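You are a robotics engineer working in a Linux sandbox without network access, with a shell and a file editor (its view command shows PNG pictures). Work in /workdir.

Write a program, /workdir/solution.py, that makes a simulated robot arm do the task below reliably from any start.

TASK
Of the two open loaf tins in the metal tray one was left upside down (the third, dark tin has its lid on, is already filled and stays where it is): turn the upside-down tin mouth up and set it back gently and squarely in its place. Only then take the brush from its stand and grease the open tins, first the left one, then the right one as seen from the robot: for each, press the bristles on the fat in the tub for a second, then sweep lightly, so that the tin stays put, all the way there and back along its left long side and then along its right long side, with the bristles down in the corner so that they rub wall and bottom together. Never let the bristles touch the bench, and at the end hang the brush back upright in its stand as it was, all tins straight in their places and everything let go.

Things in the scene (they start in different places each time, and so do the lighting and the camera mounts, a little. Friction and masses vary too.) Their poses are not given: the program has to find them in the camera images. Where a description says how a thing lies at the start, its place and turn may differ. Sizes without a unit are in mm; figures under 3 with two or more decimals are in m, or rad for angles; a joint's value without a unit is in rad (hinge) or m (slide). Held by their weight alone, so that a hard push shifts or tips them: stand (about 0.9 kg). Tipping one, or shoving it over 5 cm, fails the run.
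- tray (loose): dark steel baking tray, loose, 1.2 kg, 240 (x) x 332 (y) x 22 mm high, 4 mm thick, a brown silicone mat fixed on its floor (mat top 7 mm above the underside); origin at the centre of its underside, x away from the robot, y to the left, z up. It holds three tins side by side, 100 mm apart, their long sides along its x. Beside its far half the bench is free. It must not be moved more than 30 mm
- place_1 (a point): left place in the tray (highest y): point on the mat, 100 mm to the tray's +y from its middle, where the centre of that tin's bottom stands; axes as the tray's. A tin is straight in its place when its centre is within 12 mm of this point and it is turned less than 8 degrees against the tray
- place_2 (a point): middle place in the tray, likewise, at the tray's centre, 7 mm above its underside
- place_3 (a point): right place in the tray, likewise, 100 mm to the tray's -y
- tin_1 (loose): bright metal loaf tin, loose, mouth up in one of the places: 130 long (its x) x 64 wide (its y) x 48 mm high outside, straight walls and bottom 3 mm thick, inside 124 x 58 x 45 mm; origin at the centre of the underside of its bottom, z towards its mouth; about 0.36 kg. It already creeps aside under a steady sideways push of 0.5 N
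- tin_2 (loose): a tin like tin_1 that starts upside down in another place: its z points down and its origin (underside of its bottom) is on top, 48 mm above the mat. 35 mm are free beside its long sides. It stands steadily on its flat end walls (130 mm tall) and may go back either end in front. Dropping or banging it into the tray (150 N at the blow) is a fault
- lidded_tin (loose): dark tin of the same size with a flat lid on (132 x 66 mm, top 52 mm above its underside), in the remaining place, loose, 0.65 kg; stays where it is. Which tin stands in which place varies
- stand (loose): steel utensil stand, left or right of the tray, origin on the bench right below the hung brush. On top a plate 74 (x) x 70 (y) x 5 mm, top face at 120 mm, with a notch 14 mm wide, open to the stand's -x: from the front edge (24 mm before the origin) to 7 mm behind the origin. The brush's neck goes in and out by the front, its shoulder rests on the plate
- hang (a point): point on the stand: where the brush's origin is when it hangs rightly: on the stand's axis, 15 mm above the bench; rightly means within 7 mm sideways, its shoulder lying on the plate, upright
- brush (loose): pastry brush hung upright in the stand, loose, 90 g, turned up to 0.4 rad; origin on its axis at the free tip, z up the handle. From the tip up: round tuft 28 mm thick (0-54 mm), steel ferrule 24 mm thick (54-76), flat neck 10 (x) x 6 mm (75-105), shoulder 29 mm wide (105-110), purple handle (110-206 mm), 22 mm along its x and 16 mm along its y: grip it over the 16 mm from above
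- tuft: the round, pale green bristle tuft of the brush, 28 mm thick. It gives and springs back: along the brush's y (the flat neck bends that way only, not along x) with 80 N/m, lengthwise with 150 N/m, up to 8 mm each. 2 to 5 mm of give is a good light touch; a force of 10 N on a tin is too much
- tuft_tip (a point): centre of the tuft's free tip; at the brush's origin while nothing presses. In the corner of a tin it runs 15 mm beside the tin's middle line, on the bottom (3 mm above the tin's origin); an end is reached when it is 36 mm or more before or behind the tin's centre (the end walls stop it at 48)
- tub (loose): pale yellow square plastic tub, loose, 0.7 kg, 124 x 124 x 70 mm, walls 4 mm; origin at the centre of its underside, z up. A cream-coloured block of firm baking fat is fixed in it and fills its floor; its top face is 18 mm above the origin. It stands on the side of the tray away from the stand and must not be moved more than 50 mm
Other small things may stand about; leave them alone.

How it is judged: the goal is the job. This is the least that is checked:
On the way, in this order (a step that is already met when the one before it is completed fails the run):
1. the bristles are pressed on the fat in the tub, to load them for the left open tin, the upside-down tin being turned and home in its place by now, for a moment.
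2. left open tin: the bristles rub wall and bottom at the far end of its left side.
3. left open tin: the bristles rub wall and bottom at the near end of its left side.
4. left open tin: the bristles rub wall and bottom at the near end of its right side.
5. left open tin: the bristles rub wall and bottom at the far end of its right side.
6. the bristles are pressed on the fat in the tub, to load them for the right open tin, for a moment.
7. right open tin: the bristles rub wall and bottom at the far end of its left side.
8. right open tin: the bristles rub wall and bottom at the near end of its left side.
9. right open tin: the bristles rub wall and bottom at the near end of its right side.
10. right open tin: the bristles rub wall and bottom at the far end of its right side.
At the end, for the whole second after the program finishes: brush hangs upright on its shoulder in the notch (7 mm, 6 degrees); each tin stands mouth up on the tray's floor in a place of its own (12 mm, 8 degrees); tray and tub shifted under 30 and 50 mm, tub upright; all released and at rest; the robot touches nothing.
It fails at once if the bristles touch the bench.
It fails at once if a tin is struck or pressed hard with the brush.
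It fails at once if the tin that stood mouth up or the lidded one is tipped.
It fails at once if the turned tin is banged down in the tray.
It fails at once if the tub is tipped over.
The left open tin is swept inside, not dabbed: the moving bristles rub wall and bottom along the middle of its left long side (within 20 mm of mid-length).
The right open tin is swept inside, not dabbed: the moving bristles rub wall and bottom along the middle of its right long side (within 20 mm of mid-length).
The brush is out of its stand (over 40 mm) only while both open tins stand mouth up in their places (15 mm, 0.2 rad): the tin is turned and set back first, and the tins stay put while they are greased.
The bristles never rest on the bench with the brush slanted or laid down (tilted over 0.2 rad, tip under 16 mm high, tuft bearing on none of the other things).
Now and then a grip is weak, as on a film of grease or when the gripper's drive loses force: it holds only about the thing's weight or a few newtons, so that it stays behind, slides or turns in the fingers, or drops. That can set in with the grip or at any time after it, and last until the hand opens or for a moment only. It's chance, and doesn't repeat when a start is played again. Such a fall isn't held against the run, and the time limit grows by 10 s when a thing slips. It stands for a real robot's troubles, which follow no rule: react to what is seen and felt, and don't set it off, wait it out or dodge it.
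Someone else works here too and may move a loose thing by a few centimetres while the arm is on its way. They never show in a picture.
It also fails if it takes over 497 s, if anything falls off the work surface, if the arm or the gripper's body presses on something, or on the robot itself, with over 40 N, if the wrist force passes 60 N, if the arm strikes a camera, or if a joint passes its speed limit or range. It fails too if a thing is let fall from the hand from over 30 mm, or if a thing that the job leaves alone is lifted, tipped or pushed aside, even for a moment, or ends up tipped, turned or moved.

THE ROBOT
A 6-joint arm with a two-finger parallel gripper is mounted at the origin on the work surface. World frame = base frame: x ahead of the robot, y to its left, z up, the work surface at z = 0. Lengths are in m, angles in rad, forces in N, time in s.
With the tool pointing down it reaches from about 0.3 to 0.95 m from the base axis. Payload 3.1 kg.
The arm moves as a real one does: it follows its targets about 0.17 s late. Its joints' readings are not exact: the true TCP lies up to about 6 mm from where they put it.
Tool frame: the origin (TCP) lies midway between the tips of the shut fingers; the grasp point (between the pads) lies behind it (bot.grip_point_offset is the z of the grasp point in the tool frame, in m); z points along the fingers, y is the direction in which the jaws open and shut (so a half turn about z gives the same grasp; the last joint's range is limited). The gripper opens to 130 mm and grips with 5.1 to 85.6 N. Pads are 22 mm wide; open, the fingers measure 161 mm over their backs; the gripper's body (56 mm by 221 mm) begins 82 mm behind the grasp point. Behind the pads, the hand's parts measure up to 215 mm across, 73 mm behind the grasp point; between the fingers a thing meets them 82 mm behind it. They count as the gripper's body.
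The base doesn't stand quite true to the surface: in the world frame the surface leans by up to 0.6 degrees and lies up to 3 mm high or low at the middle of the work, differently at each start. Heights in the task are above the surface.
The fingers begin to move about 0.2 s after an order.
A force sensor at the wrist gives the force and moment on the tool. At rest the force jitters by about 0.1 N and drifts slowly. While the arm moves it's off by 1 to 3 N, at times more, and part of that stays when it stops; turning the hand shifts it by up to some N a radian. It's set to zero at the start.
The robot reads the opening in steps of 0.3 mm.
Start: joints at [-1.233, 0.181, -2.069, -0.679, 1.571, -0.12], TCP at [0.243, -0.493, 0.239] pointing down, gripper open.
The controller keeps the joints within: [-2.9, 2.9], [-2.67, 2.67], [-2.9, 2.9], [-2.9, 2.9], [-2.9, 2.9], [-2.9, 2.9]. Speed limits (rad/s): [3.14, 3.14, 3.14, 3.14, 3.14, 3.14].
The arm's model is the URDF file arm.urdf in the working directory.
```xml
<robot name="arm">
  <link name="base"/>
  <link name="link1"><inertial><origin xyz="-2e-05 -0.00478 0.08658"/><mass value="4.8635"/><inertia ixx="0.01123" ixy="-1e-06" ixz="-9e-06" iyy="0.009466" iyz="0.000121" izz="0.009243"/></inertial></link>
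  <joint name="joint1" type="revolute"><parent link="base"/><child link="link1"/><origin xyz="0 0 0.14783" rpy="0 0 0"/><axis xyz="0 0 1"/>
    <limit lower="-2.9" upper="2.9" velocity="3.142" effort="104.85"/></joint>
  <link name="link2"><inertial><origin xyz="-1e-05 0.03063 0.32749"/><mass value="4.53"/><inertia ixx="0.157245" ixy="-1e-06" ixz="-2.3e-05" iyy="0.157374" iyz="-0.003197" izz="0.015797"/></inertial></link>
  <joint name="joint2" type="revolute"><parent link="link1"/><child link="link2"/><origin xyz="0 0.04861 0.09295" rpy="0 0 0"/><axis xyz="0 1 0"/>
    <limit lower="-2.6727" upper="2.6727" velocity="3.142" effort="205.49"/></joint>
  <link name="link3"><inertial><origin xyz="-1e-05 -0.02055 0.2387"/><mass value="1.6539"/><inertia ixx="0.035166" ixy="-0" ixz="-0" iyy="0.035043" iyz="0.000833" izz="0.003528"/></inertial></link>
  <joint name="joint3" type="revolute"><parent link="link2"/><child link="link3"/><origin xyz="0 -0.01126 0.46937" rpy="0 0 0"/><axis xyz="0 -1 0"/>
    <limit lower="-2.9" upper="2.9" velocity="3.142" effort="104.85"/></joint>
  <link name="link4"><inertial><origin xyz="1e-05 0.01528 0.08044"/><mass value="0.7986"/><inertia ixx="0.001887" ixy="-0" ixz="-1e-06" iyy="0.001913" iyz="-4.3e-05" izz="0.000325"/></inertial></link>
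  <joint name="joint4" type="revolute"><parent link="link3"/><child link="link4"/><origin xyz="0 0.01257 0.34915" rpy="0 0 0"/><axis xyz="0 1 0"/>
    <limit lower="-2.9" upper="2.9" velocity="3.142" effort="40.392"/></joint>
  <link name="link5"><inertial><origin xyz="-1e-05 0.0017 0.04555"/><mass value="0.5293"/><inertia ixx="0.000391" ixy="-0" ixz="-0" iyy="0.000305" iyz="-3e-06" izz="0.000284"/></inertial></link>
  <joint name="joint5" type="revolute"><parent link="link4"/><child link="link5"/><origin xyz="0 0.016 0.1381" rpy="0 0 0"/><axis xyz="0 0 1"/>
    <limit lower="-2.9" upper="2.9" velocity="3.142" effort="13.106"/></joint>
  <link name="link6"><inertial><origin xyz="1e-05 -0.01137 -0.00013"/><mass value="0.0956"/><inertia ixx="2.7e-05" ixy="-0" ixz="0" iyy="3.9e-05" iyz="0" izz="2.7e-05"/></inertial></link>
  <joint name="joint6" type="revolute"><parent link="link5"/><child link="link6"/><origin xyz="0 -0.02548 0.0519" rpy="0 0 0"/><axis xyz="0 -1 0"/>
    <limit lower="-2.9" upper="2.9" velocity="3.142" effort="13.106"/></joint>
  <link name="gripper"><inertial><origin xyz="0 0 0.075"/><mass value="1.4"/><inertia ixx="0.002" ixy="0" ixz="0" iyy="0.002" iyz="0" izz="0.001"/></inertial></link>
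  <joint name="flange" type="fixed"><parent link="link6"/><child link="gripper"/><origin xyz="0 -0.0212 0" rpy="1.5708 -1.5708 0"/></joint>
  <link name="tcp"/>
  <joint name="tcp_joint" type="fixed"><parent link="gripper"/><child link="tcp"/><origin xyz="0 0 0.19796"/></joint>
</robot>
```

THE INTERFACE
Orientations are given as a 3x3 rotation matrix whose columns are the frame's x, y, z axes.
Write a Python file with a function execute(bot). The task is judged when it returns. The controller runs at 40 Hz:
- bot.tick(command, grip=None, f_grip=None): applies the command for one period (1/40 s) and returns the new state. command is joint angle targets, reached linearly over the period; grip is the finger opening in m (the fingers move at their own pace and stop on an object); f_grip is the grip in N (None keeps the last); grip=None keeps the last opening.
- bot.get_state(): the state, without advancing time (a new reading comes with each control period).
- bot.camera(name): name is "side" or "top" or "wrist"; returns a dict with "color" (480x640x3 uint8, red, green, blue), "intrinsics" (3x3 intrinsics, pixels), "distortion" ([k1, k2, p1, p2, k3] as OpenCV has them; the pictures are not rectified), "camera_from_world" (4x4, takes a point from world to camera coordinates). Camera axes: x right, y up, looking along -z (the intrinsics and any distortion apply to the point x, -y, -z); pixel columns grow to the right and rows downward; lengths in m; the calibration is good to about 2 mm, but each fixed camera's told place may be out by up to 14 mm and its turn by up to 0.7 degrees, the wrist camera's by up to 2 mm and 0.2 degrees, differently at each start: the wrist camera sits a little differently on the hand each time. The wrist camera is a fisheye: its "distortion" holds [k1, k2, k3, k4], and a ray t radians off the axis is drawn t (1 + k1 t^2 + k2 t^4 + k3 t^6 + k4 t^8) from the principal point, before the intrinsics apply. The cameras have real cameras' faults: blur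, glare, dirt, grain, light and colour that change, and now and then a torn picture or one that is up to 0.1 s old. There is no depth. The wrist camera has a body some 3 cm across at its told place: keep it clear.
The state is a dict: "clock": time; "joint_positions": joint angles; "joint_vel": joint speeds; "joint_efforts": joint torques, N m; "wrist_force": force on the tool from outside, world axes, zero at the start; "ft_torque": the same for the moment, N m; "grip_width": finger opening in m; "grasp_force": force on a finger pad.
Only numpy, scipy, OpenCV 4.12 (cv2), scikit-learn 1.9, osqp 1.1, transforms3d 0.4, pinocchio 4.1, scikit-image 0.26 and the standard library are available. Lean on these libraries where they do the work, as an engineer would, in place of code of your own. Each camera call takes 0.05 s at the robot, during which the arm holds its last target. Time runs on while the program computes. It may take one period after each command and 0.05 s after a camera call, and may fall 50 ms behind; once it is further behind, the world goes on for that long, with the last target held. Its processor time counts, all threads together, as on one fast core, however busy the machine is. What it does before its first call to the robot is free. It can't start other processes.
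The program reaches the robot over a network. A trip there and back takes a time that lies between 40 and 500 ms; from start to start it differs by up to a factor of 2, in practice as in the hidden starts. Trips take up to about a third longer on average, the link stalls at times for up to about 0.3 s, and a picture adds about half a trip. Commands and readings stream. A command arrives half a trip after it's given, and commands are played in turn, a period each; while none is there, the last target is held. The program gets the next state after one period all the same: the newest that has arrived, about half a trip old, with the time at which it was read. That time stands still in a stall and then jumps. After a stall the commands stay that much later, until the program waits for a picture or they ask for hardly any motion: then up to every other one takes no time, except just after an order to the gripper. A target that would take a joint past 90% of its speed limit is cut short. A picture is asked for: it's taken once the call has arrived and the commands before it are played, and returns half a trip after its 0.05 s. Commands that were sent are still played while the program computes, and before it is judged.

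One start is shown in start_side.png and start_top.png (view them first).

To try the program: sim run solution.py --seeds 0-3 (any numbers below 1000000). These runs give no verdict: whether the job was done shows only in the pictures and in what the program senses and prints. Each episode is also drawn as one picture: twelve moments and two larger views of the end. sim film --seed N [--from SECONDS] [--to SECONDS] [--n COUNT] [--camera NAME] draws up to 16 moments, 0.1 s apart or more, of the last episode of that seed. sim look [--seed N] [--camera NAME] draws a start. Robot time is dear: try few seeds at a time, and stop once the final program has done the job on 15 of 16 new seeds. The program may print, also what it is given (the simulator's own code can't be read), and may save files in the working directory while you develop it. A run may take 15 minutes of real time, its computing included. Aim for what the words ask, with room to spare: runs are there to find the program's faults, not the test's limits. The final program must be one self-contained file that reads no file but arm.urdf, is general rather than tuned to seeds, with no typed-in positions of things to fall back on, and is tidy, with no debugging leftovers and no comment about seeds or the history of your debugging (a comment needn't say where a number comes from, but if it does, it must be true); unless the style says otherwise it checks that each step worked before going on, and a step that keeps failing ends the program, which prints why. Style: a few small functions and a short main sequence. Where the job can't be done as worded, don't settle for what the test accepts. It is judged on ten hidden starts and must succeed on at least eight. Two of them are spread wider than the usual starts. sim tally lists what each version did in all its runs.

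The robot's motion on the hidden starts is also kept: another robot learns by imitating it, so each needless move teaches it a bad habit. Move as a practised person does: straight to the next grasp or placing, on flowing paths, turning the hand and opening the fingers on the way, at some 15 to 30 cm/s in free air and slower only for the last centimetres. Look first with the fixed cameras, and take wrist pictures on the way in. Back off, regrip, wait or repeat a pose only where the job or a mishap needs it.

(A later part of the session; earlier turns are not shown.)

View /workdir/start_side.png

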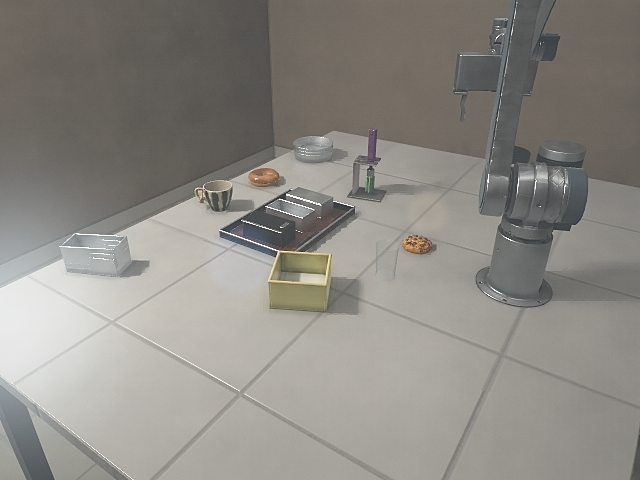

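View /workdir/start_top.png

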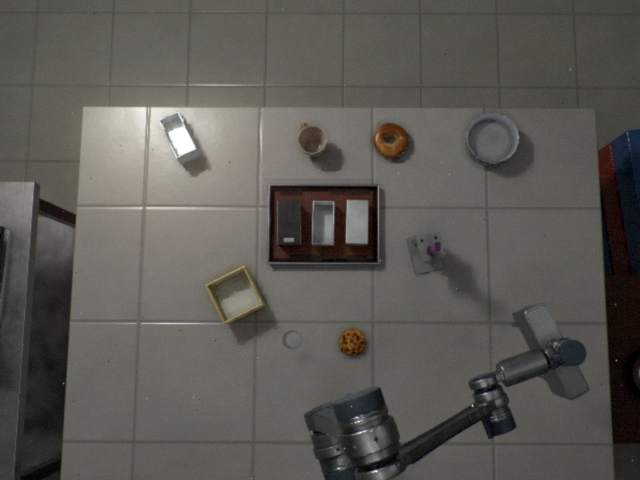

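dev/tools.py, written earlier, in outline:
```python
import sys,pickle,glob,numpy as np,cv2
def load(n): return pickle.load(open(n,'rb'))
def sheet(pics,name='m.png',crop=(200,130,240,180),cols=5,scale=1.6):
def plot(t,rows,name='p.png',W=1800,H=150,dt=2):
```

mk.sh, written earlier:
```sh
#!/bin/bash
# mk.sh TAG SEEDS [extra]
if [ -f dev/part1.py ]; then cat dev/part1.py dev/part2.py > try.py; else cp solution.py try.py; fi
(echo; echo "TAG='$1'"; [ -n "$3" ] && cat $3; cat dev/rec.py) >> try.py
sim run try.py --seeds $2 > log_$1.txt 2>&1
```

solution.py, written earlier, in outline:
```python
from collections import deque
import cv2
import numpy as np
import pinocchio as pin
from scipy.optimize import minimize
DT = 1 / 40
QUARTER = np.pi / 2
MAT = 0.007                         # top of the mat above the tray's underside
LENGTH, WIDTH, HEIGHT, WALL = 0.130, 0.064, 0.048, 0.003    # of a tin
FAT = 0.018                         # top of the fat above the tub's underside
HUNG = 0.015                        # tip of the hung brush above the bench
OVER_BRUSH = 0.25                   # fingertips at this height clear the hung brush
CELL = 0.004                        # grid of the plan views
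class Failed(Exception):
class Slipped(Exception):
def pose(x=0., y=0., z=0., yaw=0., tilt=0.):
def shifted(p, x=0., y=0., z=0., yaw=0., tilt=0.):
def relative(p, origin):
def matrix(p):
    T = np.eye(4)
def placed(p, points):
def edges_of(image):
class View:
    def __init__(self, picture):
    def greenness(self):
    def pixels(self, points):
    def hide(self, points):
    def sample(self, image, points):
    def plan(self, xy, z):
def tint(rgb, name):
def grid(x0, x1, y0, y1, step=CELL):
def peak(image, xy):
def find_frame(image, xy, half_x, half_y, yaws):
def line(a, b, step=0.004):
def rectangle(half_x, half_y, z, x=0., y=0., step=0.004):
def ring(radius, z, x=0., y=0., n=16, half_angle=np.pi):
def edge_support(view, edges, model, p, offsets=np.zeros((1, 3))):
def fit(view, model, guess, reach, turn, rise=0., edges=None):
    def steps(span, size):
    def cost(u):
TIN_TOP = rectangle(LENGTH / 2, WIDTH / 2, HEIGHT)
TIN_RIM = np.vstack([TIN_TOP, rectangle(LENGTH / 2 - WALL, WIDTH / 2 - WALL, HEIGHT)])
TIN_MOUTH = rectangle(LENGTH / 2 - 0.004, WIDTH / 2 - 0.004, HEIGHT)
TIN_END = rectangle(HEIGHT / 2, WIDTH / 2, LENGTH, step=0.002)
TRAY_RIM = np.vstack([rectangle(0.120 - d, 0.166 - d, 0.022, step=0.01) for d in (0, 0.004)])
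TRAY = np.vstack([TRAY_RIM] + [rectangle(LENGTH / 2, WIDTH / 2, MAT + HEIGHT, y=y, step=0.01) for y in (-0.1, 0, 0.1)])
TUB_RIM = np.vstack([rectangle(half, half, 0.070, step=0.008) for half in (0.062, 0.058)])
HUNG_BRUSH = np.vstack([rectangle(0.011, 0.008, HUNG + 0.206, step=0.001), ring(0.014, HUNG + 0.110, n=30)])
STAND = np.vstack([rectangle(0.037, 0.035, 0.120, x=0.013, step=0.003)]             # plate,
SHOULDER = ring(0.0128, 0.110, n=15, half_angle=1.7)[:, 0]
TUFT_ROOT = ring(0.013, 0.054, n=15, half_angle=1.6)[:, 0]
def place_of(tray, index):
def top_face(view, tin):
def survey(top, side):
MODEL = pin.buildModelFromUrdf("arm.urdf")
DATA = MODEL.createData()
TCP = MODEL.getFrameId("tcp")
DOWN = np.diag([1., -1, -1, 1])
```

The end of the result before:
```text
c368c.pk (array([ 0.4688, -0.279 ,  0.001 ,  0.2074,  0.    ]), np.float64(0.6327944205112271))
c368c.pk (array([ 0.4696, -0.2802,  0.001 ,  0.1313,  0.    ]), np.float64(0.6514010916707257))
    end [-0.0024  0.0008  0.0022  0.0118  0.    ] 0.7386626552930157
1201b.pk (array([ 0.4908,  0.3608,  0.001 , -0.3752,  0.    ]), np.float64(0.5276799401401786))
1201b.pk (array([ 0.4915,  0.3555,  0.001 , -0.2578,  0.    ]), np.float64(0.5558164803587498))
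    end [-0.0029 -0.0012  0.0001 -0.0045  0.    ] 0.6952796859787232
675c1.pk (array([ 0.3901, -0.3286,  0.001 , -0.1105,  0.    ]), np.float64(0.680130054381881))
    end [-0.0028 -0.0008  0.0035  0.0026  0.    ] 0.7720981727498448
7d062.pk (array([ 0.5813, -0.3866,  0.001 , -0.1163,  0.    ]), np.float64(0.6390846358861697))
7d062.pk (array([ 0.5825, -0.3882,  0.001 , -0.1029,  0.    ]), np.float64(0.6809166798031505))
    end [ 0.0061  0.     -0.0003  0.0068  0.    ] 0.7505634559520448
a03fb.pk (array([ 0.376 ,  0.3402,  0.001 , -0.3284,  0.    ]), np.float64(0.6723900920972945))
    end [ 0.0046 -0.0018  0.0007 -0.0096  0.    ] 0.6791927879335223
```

```bash
cd /workdir; ./mk.sh c 5-12; grep -v "drawn\|corner" log_c.txt | cut -c1-170 | sed 's/ 0\.    \]/]/; s/peaks (.*limit)//; s/^    //'
```

```text
seed 5: ran (109.39 s, 2.19 s of it while the program computed)
  : {'wrist_N': 20.37, 'joint_speed': 0.81}
  printed:
[ 0.5436 -0.0692  0.     -0.0762 ] [ 0.448 -0.414  0.    -0.2    0.   ] [0.376 0.342 0.    0.    0.   ] [0, 1] 0
4.3 tray [ 0.5517 -0.0723  0.0004 -0.0635 ] 0.78
  tin [-0.0026  0.0001  0.     -0.0246 ] [0.86 0.56 0.26]
  plan 0 [-25. -35.] [0.0128 0.0108]
set down -0.0017
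  on end [ 0.0042 -0.0018 -0.0009 -0.0051 ] 0.7
set down -0.0021
27.1 tray [ 0.5539 -0.073  -0.0003 -0.0744 ] 0.79
  tin [ 0.002  -0.0005  0.      0.0057 ] [0.83 0.58 0.66]
30.7 brush [ 0.376   0.3402 -0.0003 -0.3258 ] 0.68
  stand [ 0.3757  0.3408 -0.0003  0.0372 ] 0.45 [ 0.0002 -0.0006  0.     -0.363   0.    ]
  in hand [-0.0012 -0.0002 ]
  held 0.0 0.0 0.097
41.4 tub [ 0.4603 -0.4282 -0.0003 -0.2037 ] 0.61
  held -0.002 -0.01 0.163
  touch 0.0106
49.5 tin [ 0.5636  0.0235  0.0067 -0.0567 ] 0.7
  held 0.003 0.0 0.175
  touch 0.0102
  side 1 0.0167 [0.003  0.0042 0.0053] [0.0285 0.0678 0.1915 0.4112]
  side -1 0.0131 [0.0025 0.0033 0.0042] [0.0303 0.1008 0.1639 0.2873]
68.7 tub [ 0.4605 -0.4279 -0.0003 -0.2057 ] 0.61
  held -0.002 -0.01 0.166
  touch -0.0034
77.7 tin [ 0.5489 -0.0728  0.0067 -0.0904 ] 0.7
  held 0.003 0.0 0.184
  touch -0.004
  side 1 0.0166 [0.0036 0.0041 0.0048] [0.0142 0.0507 0.1717 0.3487]
  side -1 0.0134 [0.0022 0.003  0.004 ] [0.0271 0.0476 0.1857 0.3273]
98.4 stand [ 0.3781  0.3406 -0.0003  0.0461 ] 0.4
  held -0.001 0.0 0.174
  hang True 0.0007559609285833629
106.3 brush [ 0.3803  0.3397 -0.0003 -0.3112 ] 0.69
  stand [ 0.381   0.342  -0.0003  0.038  ] 0.42 [-0.0008 -0.0023  0.     -0.3492  0.    ]
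[array([ 0.0016, -0.0015, -0.0118]), array([-0.0058,  0.0018, -0.0335]), array([ 0.0004, -0.0012,  0.0252])]
data/c_feaa03fb.pk
seed 6: ran (35.16 s, 1.46 s of it while the program computed)
  : {'wrist_N': 22.99, 'joint_speed': 0.87}
  printed:
[ 0.5262  0.0791  0.     -0.0388 ] [ 0.396 -0.266  0.    -0.     0.   ] [0.424 0.358 0.    0.    0.   ] [1, 2] 2
4.4 tray [ 0.5324  0.0849  0.0048 -0.0408 ] 0.71
  tin [-0.0054  0.001   0.      0.0229 ] [0.82 0.54 0.15]
  plan 0.025 [-25. -35.] [0.0141 0.0121]
set down -0.0011
  on end [ 0.0009 -0.0013 -0.0007  0.0111 ] 0.6
set down -0.002
27.2 tray [ 0.5329  0.0845  0.0059 -0.0409 ] 0.76
  tin [ 0.0007 -0.0006  0.      0.0015 ] [0.81 0.55 0.55]
30.9 brush [0.4289 0.3579 0.0059 0.033 ] 0.3
31.9 brush [0.4288 0.3579 0.0059 0.0024] 0.29
32.9 brush [0.4289 0.3579 0.0059 0.0013] 0.29
Traceback (most recent call last):
  File "/workdir/try.py", line 890, in execute
    try: _execute(r)
         ~~~~~~~~^^^
  File "/workdir/try.py", line 867, in execute
    grease_tins(arm, scene)
    ~~~~~~~~~~~^^^^^^^^^^^^
  File "/workdir/try.py", line 832, in grease_tins
    handle = find_brush(arm, scene)
  File "/workdir/try.py", line 784, in find_brush
    view, handle = sight(arm, "brush", find)
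                   ~~~~~^^^^^^^^^^^^^^^^^^^^
  File "/workdir/try.py", line 408, in sight
    raise Failed(f"cannot make out the {name}")
program.Failed: cannot make out the brush

data/c_fea0d319.pk
seed 7: ran (105.49 s, 2.33 s of it while the program computed)
  : {'wrist_N': 23.91, 'joint_speed': 0.83}
  printed:
[ 0.5646 -0.0237  0.     -0.0828 ] [ 0.54   0.254  0.    -0.4    0.   ] [ 0.396 -0.378  0.     0.     0.   ] [1, 2] 1
4.5 tray [ 0.5641 -0.0252  0.0029 -0.0863 ] 0.75
  tin [ 0.0023 -0.0001  0.     -0.0132 ] [0.85 0.46 0.23]
  plan 0 [-25. -35.] [0.0136 0.0115]
set down -0.0001
  on end [ 0.0008 -0.0007  0.0003 -0.0008 ] 0.71
set down 0.0008
27.4 tray [ 0.5635 -0.0249  0.0034 -0.0852 ] 0.76
  tin [ 0.0027 -0.0007  0.     -0.0012 ] [0.83 0.47 0.67]
31.4 brush [ 0.3878 -0.3774  0.0034 -0.2077 ] 0.64
  stand [ 0.3882 -0.3767  0.0034 -0.2004 ] 0.46 [-0.0002 -0.0007  0.     -0.0073  0.    ]
  in hand [-0.0002 -0.0005 ]
  held 0.001 0.0 0.088
42.2 tub [ 0.5418  0.2587  0.0034 -0.3142 ] 0.61
  held 0.004 0.0 0.16
  touch 0.0082
50.0 tin [ 0.5626 -0.0271  0.0104 -0.1189 ] 0.68
  held 0.006 0.01 0.18
  touch 0.0049
  side 1 0.0167 [0.0014 0.0029 0.0036] [0.1429 0.186  0.2982 0.5488]
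  side -1 0.0132 [0.003  0.0047 0.0062] [0.041  0.1761 0.2956 0.3957]
66.8 tub [ 0.541   0.2586  0.0034 -0.3258 ] 0.61
  held 0.0 -0.01 0.17
  touch -0.0001
75.5 tin [ 0.5481 -0.1262  0.0104 -0.0463 ] 0.67
  held 0.004 0.0 0.178
  touch 0.0
  side 1 0.0148 [0.0036 0.0045 0.0055] [0.0563 0.1459 0.2937 0.3731]
  side -1 0.0155 [0.0015 0.003  0.0045] [0.0622 0.0978 0.2279 0.2885]
94.3 stand [ 0.3883 -0.3768  0.0034 -0.1993 ] 0.41
  held 0.004 0.0 0.162
  hang True 0.0005412271132338373
102.1 brush [ 0.3887 -0.3782  0.0034 -0.194  ] 0.67
  stand [ 0.3885 -0.3764  0.0034 -0.2095 ] 0.42 [ 0.0006 -0.0017  0.      0.0154  0.    ]
[array([-0.0019, -0.001 ,  0.016 ]), array([ 0.0046, -0.0004, -0.0079]), array([-0.0018, -0.0005,  0.0077])]
data/c_fea8b6b6.pk
seed 8: ran (133.92 s, 2.39 s of it while the program computed)
  : {'wrist_N': 15.46, 'joint_speed': 0.71}
  printed:
[0.6299 0.1028 0.     0.0797] [ 0.568 -0.314  0.    -0.     0.   ] [0.344 0.326 0.    0.    0.   ] [1, 2] 2
4.3 tray [0.6313 0.1106 0.0005 0.0866] 0.78
  tin [-0.0026 -0.0017  0.     -0.0072 ] [0.84 0.56 0.12]
  plan 0 [-25. -35.] [0.0128 0.0108]
set down 0.0008
  on end [ 0.0031  0.0001 -0.0008  0.0084 ] 0.72
set down -0.0005
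26.7 tray [0.6311 0.1104 0.0012 0.0897] 0.79
  tin [-0.0004 -0.0009  0.     -0.0025 ] [0.83 0.57 0.55]
30.6 brush [0.3429 0.3279 0.0012 0.2151] 0.69
  stand [0.3428 0.3291 0.0012 0.2196] 0.37 [-0.0002 -0.0012  0.     -0.0046  0.    ]
  in hand [-0.0015  0.     ]
  held 0.005 0.0 0.102
40.6 tub [ 0.5721 -0.3079  0.0012 -0.0456 ] 0.56
  held 0.005 0.0 0.134
  touch 0.0122
48.2 tin [0.6283 0.1114 0.0082 0.0744] 0.7
  held 0.008 0.0 0.155
brush: it has moved in the fingers; hanging it up to grip it afresh
51.3 stand [0.3423 0.3285 0.0012 0.2206] 0.39
  held 0.005 0.0 0.152
  hang True 0.004702296455176398
57.2 brush [0.3418 0.3283 0.0012 0.1977] 0.68
  stand [0.3428 0.3282 0.0012 0.224 ] 0.39 [-0.001   0.0003  0.     -0.0263  0.    ]
  in hand [-0.0012  0.0003 ]
  held 0.0 0.0 0.098
67.3 tub [ 0.5724 -0.3088  0.0012 -0.0303 ] 0.55
  held -0.001 -0.01 0.14
  touch 0.0018
76.6 tin [0.6295 0.1113 0.0082 0.0737] 0.7
  held -0.001 -0.01 0.149
  touch 0.0011
  side 1 0.014 [0.0027 0.0033 0.0044] [0.07   0.15   0.2595 0.3171]
  side -1 0.0159 [0.0031 0.0037 0.0042] [0.1608 0.1703 0.3174 0.3968]
96.7 tub [ 0.5702 -0.3109  0.0012 -0.0227 ] 0.58
  held -0.001 -0.01 0.139
  touch 0.0009
104.4 tin [0.6386 0.0108 0.0082 0.0846] 0.64
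  held -0.001 -0.01 0.146
  touch -0.0007
  side 1 0.0137 [0.0031 0.0037 0.0047] [0.1653 0.1924 0.3163 0.3931]
  side -1 0.0162 [0.0027 0.0037 0.0047] [0.1083 0.198  0.3093 0.4526]
123.8 stand [0.3428 0.3281 0.0012 0.2294] 0.37
  held -0.001 -0.01 0.161
  hang True 0.0006955465754109671
131.0 brush [0.3443 0.3285 0.0012 0.2166] 0.7
  stand [0.344  0.327  0.0012 0.2731] 0.33 [ 0.0007  0.0014  0.     -0.0565  0.    ]
[array([0.007 , 0.0036, 0.0014]), array([-0.0037,  0.0006, -0.0096]), array([-0.001 , -0.0004, -0.0169])]
data/c_fea05113.pk
seed 9: ran (102.83 s, 2.17 s of it while the program computed)
  : {'wrist_N': 14.41, 'joint_speed': 0.84}
  printed:
[0.58   0.0238 0.     0.0761] [ 0.596  0.302  0.    -0.     0.   ] [ 0.404 -0.47   0.     0.     0.   ] [0, 1] 1
4.2 tray [0.5693 0.0154 0.0021 0.0886] 0.74
  tin [-0.0047  0.0003  0.     -0.0249 ] [0.85 0.44 0.25]
  plan 0 [-25. -35.] [0.0133 0.0113]
set down -0.0027
  on end [-0.0007 -0.0006 -0.0007 -0.0345 ] 0.73
set down -0.0016
25.9 tray [0.5706 0.0149 0.0017 0.0916] 0.75
  tin [ 0.0021 -0.0007  0.     -0.0017 ] [0.83 0.49 0.66]
30.0 brush [ 0.3928 -0.484   0.0017 -0.4549 ] 0.64
  stand [ 0.3926 -0.4858  0.0017 -0.1241 ] 0.4 [-0.0001  0.0018  0.     -0.3308  0.    ]
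  in hand [-0.0015 -0.0015 ]
  held 0.0 0.0 0.063
40.4 tub [ 0.5854  0.2992  0.0017 -0.004  ] 0.6
  held 0.0 0.0 0.094
  touch -0.003
49.4 tin [0.5661 0.117  0.0087 0.1214] 0.67
  held 0.0 0.0 0.125
  touch -0.0031
  side 1 0.0157 [0.0035 0.0042 0.0048] [0.1973 0.2251 0.3332 0.4628]
  side -1 0.0143 [0.0026 0.0033 0.0041] [0.1144 0.1947 0.3158 0.4312]
68.0 tub [0.5849 0.2984 0.0017 0.0045] 0.61
  held 0.0 0.0 0.108
  touch 0.0002
75.8 tin [0.5742 0.013  0.0087 0.0828] 0.67
  held 0.0 0.0 0.131
  touch 0.0012
  side 1 0.0159 [0.0027 0.0032 0.004 ] [0.1429 0.173  0.2895 0.395 ]
  side -1 0.0141 [0.0031 0.0039 0.0047] [0.1103 0.1929 0.2896 0.3435]
93.0 stand [ 0.393  -0.4861  0.0017 -0.1219 ] 0.37
  held 0.0 0.0 0.115
  hang True 0.000616512878709171
100.2 brush [ 0.3942 -0.4873  0.0017 -0.4875 ] 0.65
  stand [ 0.3948 -0.4859  0.0017 -0.1185 ] 0.37 [-0.0005 -0.0015  0.     -0.369   0.    ]
[array([0.0016, 0.0028, 0.0285]), array([ 0.0017, -0.001 , -0.0001]), array([-0.003 , -0.002 ,  0.0258])]
data/c_fea56dbb.pk
seed 10: ran (103.48 s, 2.19 s of it while the program computed)
  : {'wrist_N': 17.4, 'joint_speed': 0.72}
  printed:
[ 0.6763  0.0583  0.     -0.1263 ] [ 0.372 -0.362  0.    -0.2    0.   ] [0.392 0.314 0.    0.    0.   ] [1, 2] 2
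4.1 tray [ 0.6813  0.0523  0.0023 -0.1069 ] 0.8
  tin [ 0.0012 -0.0008  0.     -0.0143 ] [0.86 0.55 0.29]
  plan -0.025 [-25. -35.] [0.0134 0.0113]
set down 0.0008
  on end [0.0004 0.0003 0.0001 0.0065] 0.76
set down 0.0017
25.1 tray [ 0.6815  0.0522  0.0029 -0.1095 ] 0.81
  tin [0.0002 0.0006 0.     0.0032] [0.84 0.58 0.58]
28.8 brush [0.3907 0.3048 0.0029 0.3242] 0.68
  stand [0.3908 0.3067 0.0029 0.2034] 0.49 [-0.0004 -0.0019  0.      0.1208  0.    ]
  in hand [-0.0015  0.0008 ]
  held 0.0 0.0 0.142
38.3 tub [ 0.3762 -0.3775  0.0029 -0.2028 ] 0.54
  held -0.001 -0.01 0.168
  touch -0.0016
48.4 tin [ 0.6825  0.0519  0.0099 -0.1017 ] 0.67
  held -0.001 -0.01 0.197
  touch -0.0018
  side 1 0.0155 [0.0017 0.0033 0.0044] [0.1899 0.2191 0.3398 0.4104]
  side -1 0.0147 [0.0032 0.0039 0.0045] [0.1642 0.2386 0.3681 0.444 ]
68.6 tub [ 0.3762 -0.3777  0.0029 -0.2026 ] 0.55
  held -0.001 -0.01 0.174
  touch 0.0001
76.8 tin [ 0.6715 -0.0478  0.0099 -0.1187 ] 0.67
  held -0.001 -0.01 0.19
  touch 0.0011
  side 1 0.0164 [0.0025 0.003  0.0036] [0.1256 0.1821 0.2977 0.3688]
  side -1 0.014 [0.0026 0.0043 0.0057] [0.0859 0.1769 0.321  0.3893]
93.8 stand [0.3906 0.3059 0.0029 0.2075] 0.43
  held -0.001 -0.01 0.17
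  hang True 0.0005701612423416481
100.9 brush [0.3929 0.3073 0.0029 0.3182] 0.67
  stand [0.3925 0.3073 0.0029 0.1993] 0.46 [0.0003 0.     0.     0.1189 0.    ]
[array([ 0.0005, -0.0064,  0.0282]), array([-0.0004, -0.0005,  0.0217]), array([-0.0006,  0.0004,  0.0097])]
data/c_fea321df.pk
seed 11: ran (122.16 s, 2.84 s of it while the program computed)
  : {'wrist_N': 30.11, 'joint_speed': 0.9}
  printed:
[ 0.4378 -0.0733  0.     -0.1413 ] [0.364 0.454 0.    0.2   0.   ] [ 0.444 -0.458  0.     0.     0.   ] [0, 2] 0
4.4 tray [ 0.4593 -0.0754 -0.0011 -0.1476 ] 0.74
  tin [-0.0045  0.0027  0.     -0.0014 ] [0.84 0.53 0.29]
  plan 0.05 [-25. -35.] [0.0081 0.0078]
set down 0.0006
  on end [ 0.002  -0.0007  0.0002 -0.0374 ] 0.33
tin: it does not stand where it was put; looking again
20.1 tray [ 0.4606 -0.0762 -0.0008 -0.1495 ] 0.69
  tin [-0.0426  0.0247  0.     -0.0086 ] [0.52 0.75 0.55]
set down -0.0001
32.8 tray [ 0.46   -0.0765 -0.0003 -0.1516 ] 0.78
  tin [-0.0008 -0.0013  0.      0.0042 ] [0.83 0.55 0.63]
37.0 brush [ 0.4509 -0.4515 -0.0003 -0.522  ] 0.59
  stand [ 0.4509 -0.4512 -0.0003 -0.2033 ] 0.38 [ 0.0001 -0.0003  0.     -0.3187  0.    ]
  in hand [-0.0017 -0.0017 ]
  held 0.001 0.0 0.058
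49.0 tub [ 0.3867  0.4639 -0.0003  0.1194 ] 0.52
  held -0.001 -0.02 0.097
  touch -0.0033
60.0 tin [ 0.4743  0.0215  0.0067 -0.143  ] 0.68
  held -0.002 -0.02 0.13
  touch -0.002
  side 1 0.013 [0.0032 0.0042 0.0051] [0.1823 0.2093 0.3423 0.5484]
  side -1 0.0169 [0.0028 0.0037 0.005 ] [0.1752 0.22   0.4145 0.4583]
80.2 tub [ 0.3865  0.4639 -0.0003  0.1243 ] 0.52
  held -0.002 -0.02 0.11
  touch 0.0009
89.9 tin [ 0.445  -0.1758  0.0067 -0.183  ] 0.66
  held -0.001 -0.02 0.127
  touch 0.0021
  side 1 0.0134 [0.0025 0.0032 0.0038] [0.1332 0.1538 0.2736 0.5039]
  side -1 0.0164 [0.0033 0.0038 0.0044] [0.151  0.1668 0.2505 0.4013]
110.8 stand [ 0.4516 -0.4513 -0.0003 -0.2037 ] 0.47
  held -0.002 -0.02 0.091
  hang True 0.0005809107630761652
118.7 brush [ 0.4529 -0.4533 -0.0003 -0.546  ] 0.62
  stand [ 0.4529 -0.4534 -0.0003 -0.168  ] 0.36 [-0.      0.0001  0.     -0.378   0.    ]
[array([-0.0011, -0.0012, -0.0037]), array([0.0066, 0.0055, 0.0252]), array([ 0.0005,  0.0009, -0.0291])]
data/c_fea96389.pk
seed 12: ran (106.65 s, 2.08 s of it while the program computed)
  : {'wrist_N': 18.11, 'joint_speed': 0.72}
  printed:
[ 0.6849 -0.0555  0.     -0.1112 ] [ 0.46   0.354  0.    -0.8    0.   ] [ 0.392 -0.306  0.     0.     0.   ] [0, 2] 2
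4.2 tray [ 0.6833 -0.0688  0.0033 -0.1094 ] 0.77
  tin [-0.004 -0.001  0.     0.007  0.   ] [0.83 0.57 0.17]
  plan -0.05 [-25. -35.] [0.0137 0.0117]
set down 0.0008
  on end [0.0038 0.     0.0016 0.0129] 0.66
set down 0.002
25.6 tray [ 0.6847 -0.0688  0.0047 -0.1004 ] 0.8
  tin [ 0.0013 -0.001   0.     -0.0043 ] [0.84 0.57 0.63]
29.0 brush [ 0.3873 -0.3172  0.0047 -0.2393 ] 0.67
  stand [ 0.3881 -0.3163  0.0047  0.0865 ] 0.44 [-0.0009 -0.0008  0.     -0.3258  0.    ]
  in hand [-0.0002 -0.0007 ]
  held 0.003 0.0 0.152
39.4 tub [ 0.4613  0.3475  0.0047 -0.6819 ] 0.58
  held 0.001 -0.01 0.204
  touch -0.0036
49.6 tin [ 0.6935  0.0316  0.0117 -0.1297 ] 0.71
  held 0.002 -0.01 0.213
  touch 0.0001
  side 1 0.0143 [0.0027 0.0038 0.0056] [0.2325 0.2808 0.3854 0.446 ]
  side -1 0.0156 [0.0028 0.0039 0.0046] [0.1719 0.2629 0.3985 0.4648]
68.1 tub [ 0.461   0.3482  0.0047 -0.689  ] 0.56
  held 0.001 -0.01 0.218
  touch 0.0035
76.8 tin [ 0.6739 -0.1664  0.0117 -0.1011 ] 0.7
  held 0.002 -0.01 0.212
  touch 0.0022
  side 1 0.0118 [0.0023 0.0036 0.0046] [0.2085 0.2387 0.3613 0.5165]
  side -1 0.0181 [0.0024 0.0035 0.0041] [0.1818 0.2184 0.3387 0.4628]
95.8 stand [ 0.3883 -0.3172  0.0047  0.111  ] 0.39
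  held -0.003 -0.02 0.208
  hang True 0.0006352909128887578
103.7 brush [ 0.3894 -0.3182  0.0047 -0.2395 ] 0.7
  stand [ 0.3884 -0.3169  0.0047  0.0927 ] 0.41 [ 0.0009 -0.0014  0.     -0.3323  0.    ]
[array([-0.0024, -0.0001, -0.0329]), array([ 0.0041,  0.0062, -0.0154]), array([-0.0005,  0.0009, -0.0173])]
data/c_fea8054d.pk
8 run
```

```bash
cd /workdir; cat > dev/t12.py <<'E'
import sys; sys.path[:0]=['dev','.']
from tools import *
from solution import *
from scipy.ndimage import uniform_filter1d as uf
ims=[]
for n in ('c_feaa03fb','c_fea8b6b6','c_fea05113'):
    log,pics=load(f'data/{n}.pk'); t,P,F=series(log,hand_pose); k=(t>32)&(t<66); m=np.median(F[k],0)
    plot(t[k],[('z',P[k,2]*1e3,10,140,185),('Fz',[F[k,2],uf(F[:,2],10)[k]],.5,m[2]-1.5,m[2]+1.5),('My,Mx',[F[k,4]-m[4],F[k,3]-m[3]],.02,-.11,.11)],H=135); ims.append(cv2.imread('p.png'))
cv2.imwrite('p.png',np.vstack(ims))
for n in sorted(glob.glob('data/c_*')):
    log,pics=load(n); t,P,F=series(log,hand_pose); V=np.array([abs(l[2]['joint_vel']).max() for l in log]); f=np.linalg.norm(F[:,:3]-np.array([np.median(F[max(0,i-60):i+1,:3],0) for i in range(len(F))]),axis=1)
    Q=np.array([l[0] for l in log]); dq=abs(np.diff(Q,axis=0)).max(1)*40
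    print(n,'v',V.max().round(2),t[V.argmax()].round(1),log[V.argmax()][3],'cmd',dq.max().round(2),log[dq.argmax()][3],'F',f.max().round(1),t[f.argmax()].round(1),log[f.argmax()][3])
a=load('data/c_fea0d319.pk')[1]; b=load('data/c_fea96389.pk')[1]
sheet([a[-1],a[2],b[3],b[4]],cols=4,scale=1.9)
E
python3 dev/t12.py
```

View /workdir/p.png

View /workdir/m.png

```text
data/c_fea05113.pk v 2.24 16.3 put_right/stand_on_end/look/wait cmd 2.46 put_right/stand_on_end/reach_for/move F 18.5 24.8 put_right/move
data/c_fea0d319.pk v 2.72 6.9 put_right/stand_on_end/carry_tin/grasp/flush cmd 3.2 put_right/stand_on_end/reach_for/move F 26.7 25.4 put_right/move
data/c_fea321df.pk v 2.25 15.4 put_right/stand_on_end/look/wait cmd 2.32 put_right/stand_on_end/reach_for/move F 18.4 99.4 grease_tins/hang_brush/move
data/c_fea56dbb.pk v 2.61 6.4 put_right/stand_on_end/reach_for/move cmd 2.87 put_right/stand_on_end/reach_for/move F 18.1 24.0 put_right/move
data/c_fea8054d.pk v 2.26 24.8 put_right/inspect_tin/travel/move cmd 2.77 put_right/inspect_tin/travel/move F 19.4 13.8 put_right/stand_on_end/move
data/c_fea8b6b6.pk v 2.59 7.4 put_right/stand_on_end/carry_tin/grasp/flush cmd 2.84 put_right/stand_on_end/reach_for/move F 27.8 25.7 put_right/move
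data/c_fea96389.pk v 2.82 7.3 put_right/stand_on_end/carry_tin/grasp/flush cmd 4.15 put_right/stand_on_end/reach_for/move F 33.7 31.0 put_right/move
data/c_feaa03fb.pk v 2.55 16.7 put_right/stand_on_end/look/wait cmd 2.94 put_right/stand_on_end/reach_for/move F 23.4 25.3 put_right/move
```

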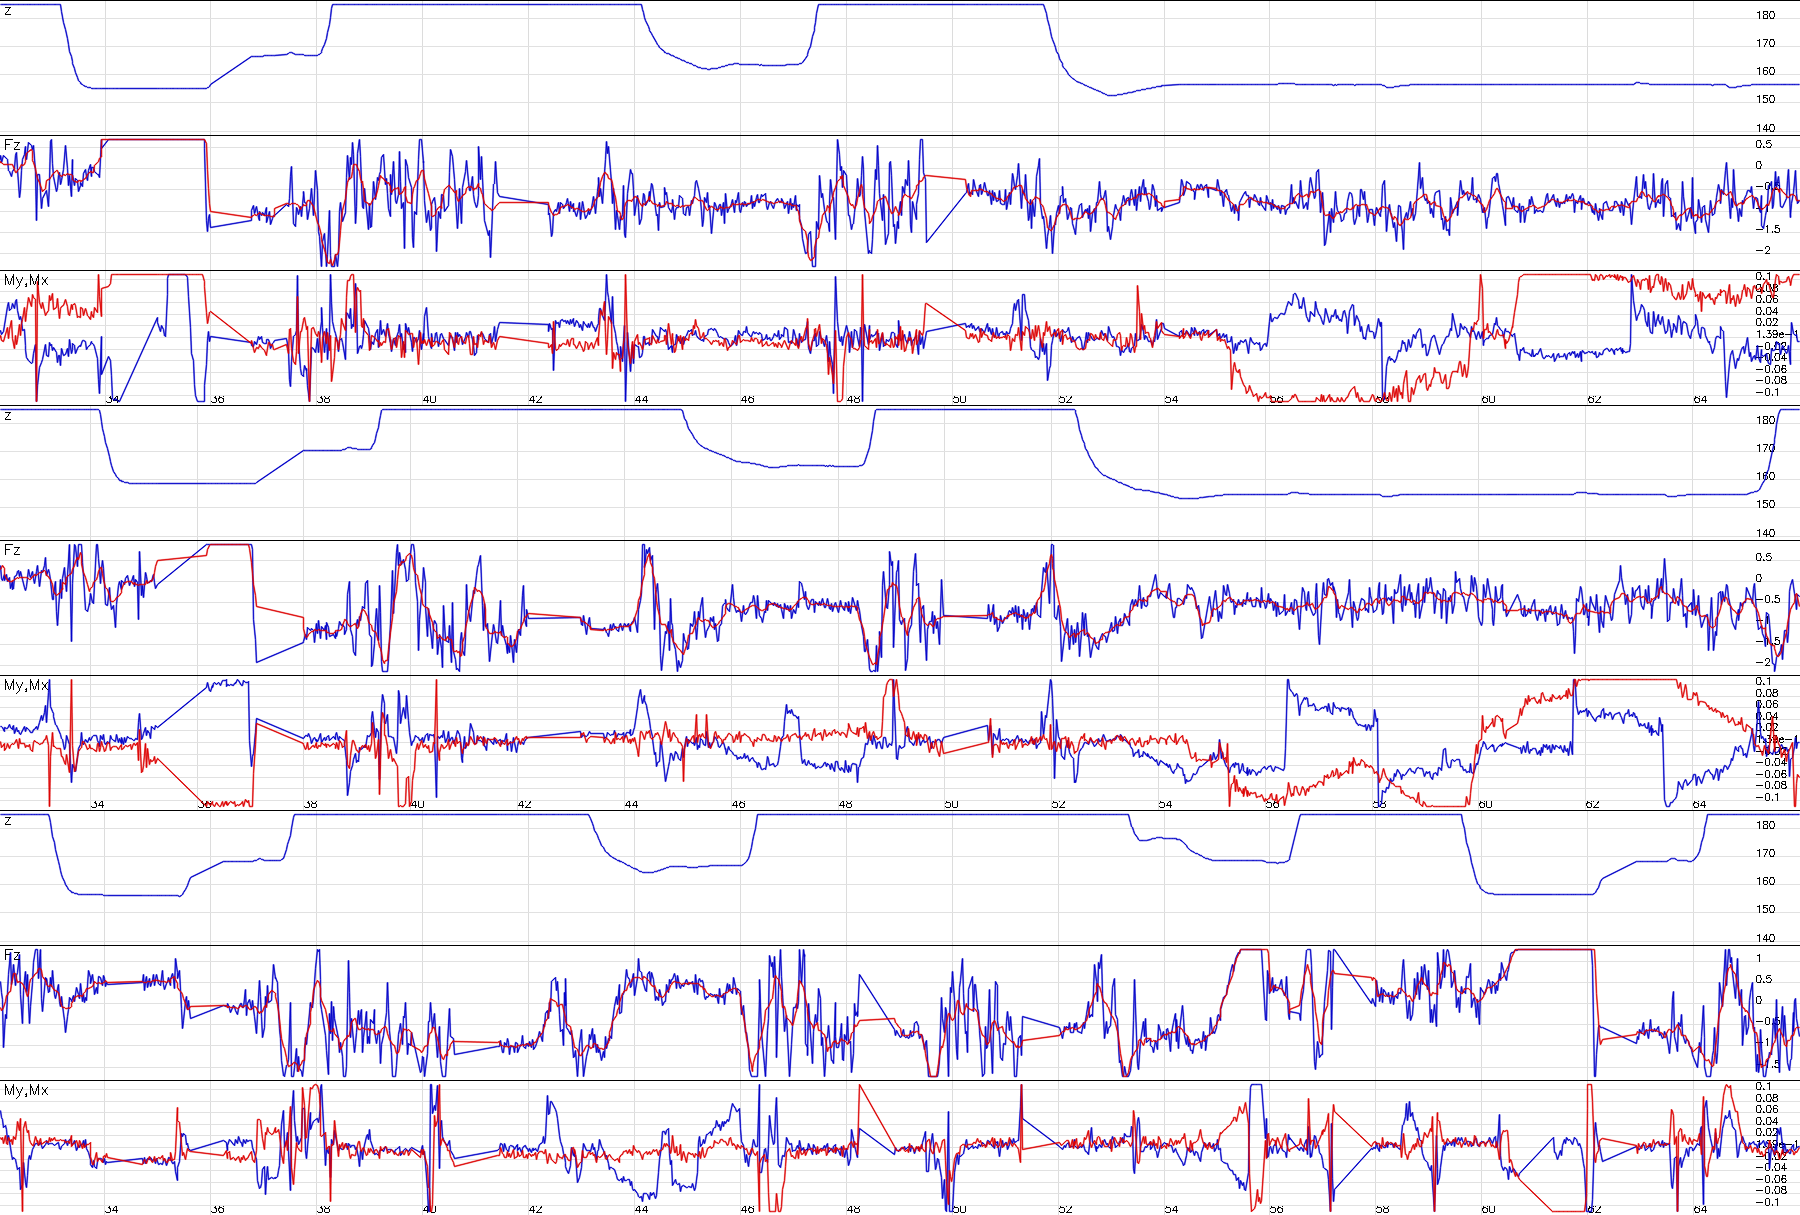

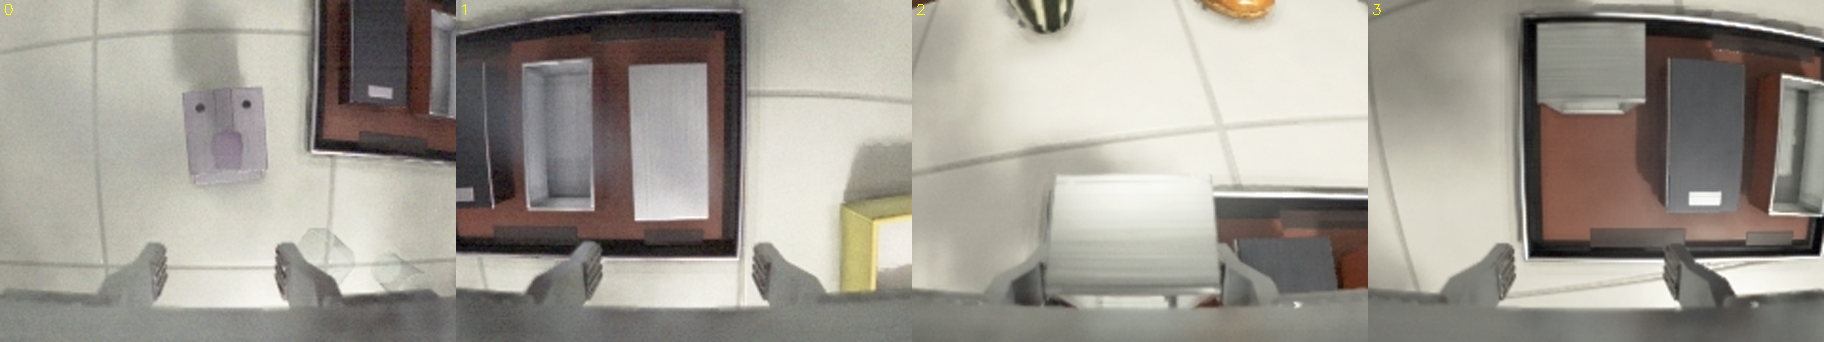

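```bash
cd /workdir; cat > dev/t13.py <<'E'
import sys; sys.path[:0]=['dev','.']
from tools import *
from solution import *
ims=[]
for n in ('c_feaa03fb','c_fea8b6b6'):
    log,pics=load(f'data/{n}.pk'); t,P,F=series(log,hand_pose); k=(t>41)&(t<66); m=np.median(F[k],0)
    R=np.array([pin.rpy.matrixToRpy(hand_frame(np.array(l[2]['joint_positions']))[:3,:3]) for l in log])
    plot(t[k],[('z',P[k,2]*1e3,10,140,185),('pitch,roll',[R[k,1],R[k,0]],.005,-.015,.015),('My,Mx',[F[k,4]-m[4],F[k,3]-m[3]],.02,-.11,.11)],H=135); ims.append(cv2.imread('p.png'))
log,pics=load(f'data/c_fea96389.pk'); t,P,F=series(log,hand_pose); k=(t>28)&(t<32.3); C=np.array([hand_pose(l[0]) for l in log])
plot(t[k],[('z',[P[k,2]*1e3,C[k,2]*1e3],2,24,42),('F',F[k,:3].T,10)],H=135,dt=.5); ims.append(cv2.imread('p.png'))
cv2.imwrite('p.png',np.vstack(ims))
E
python3 dev/t13.py
```

View /workdir/p.png

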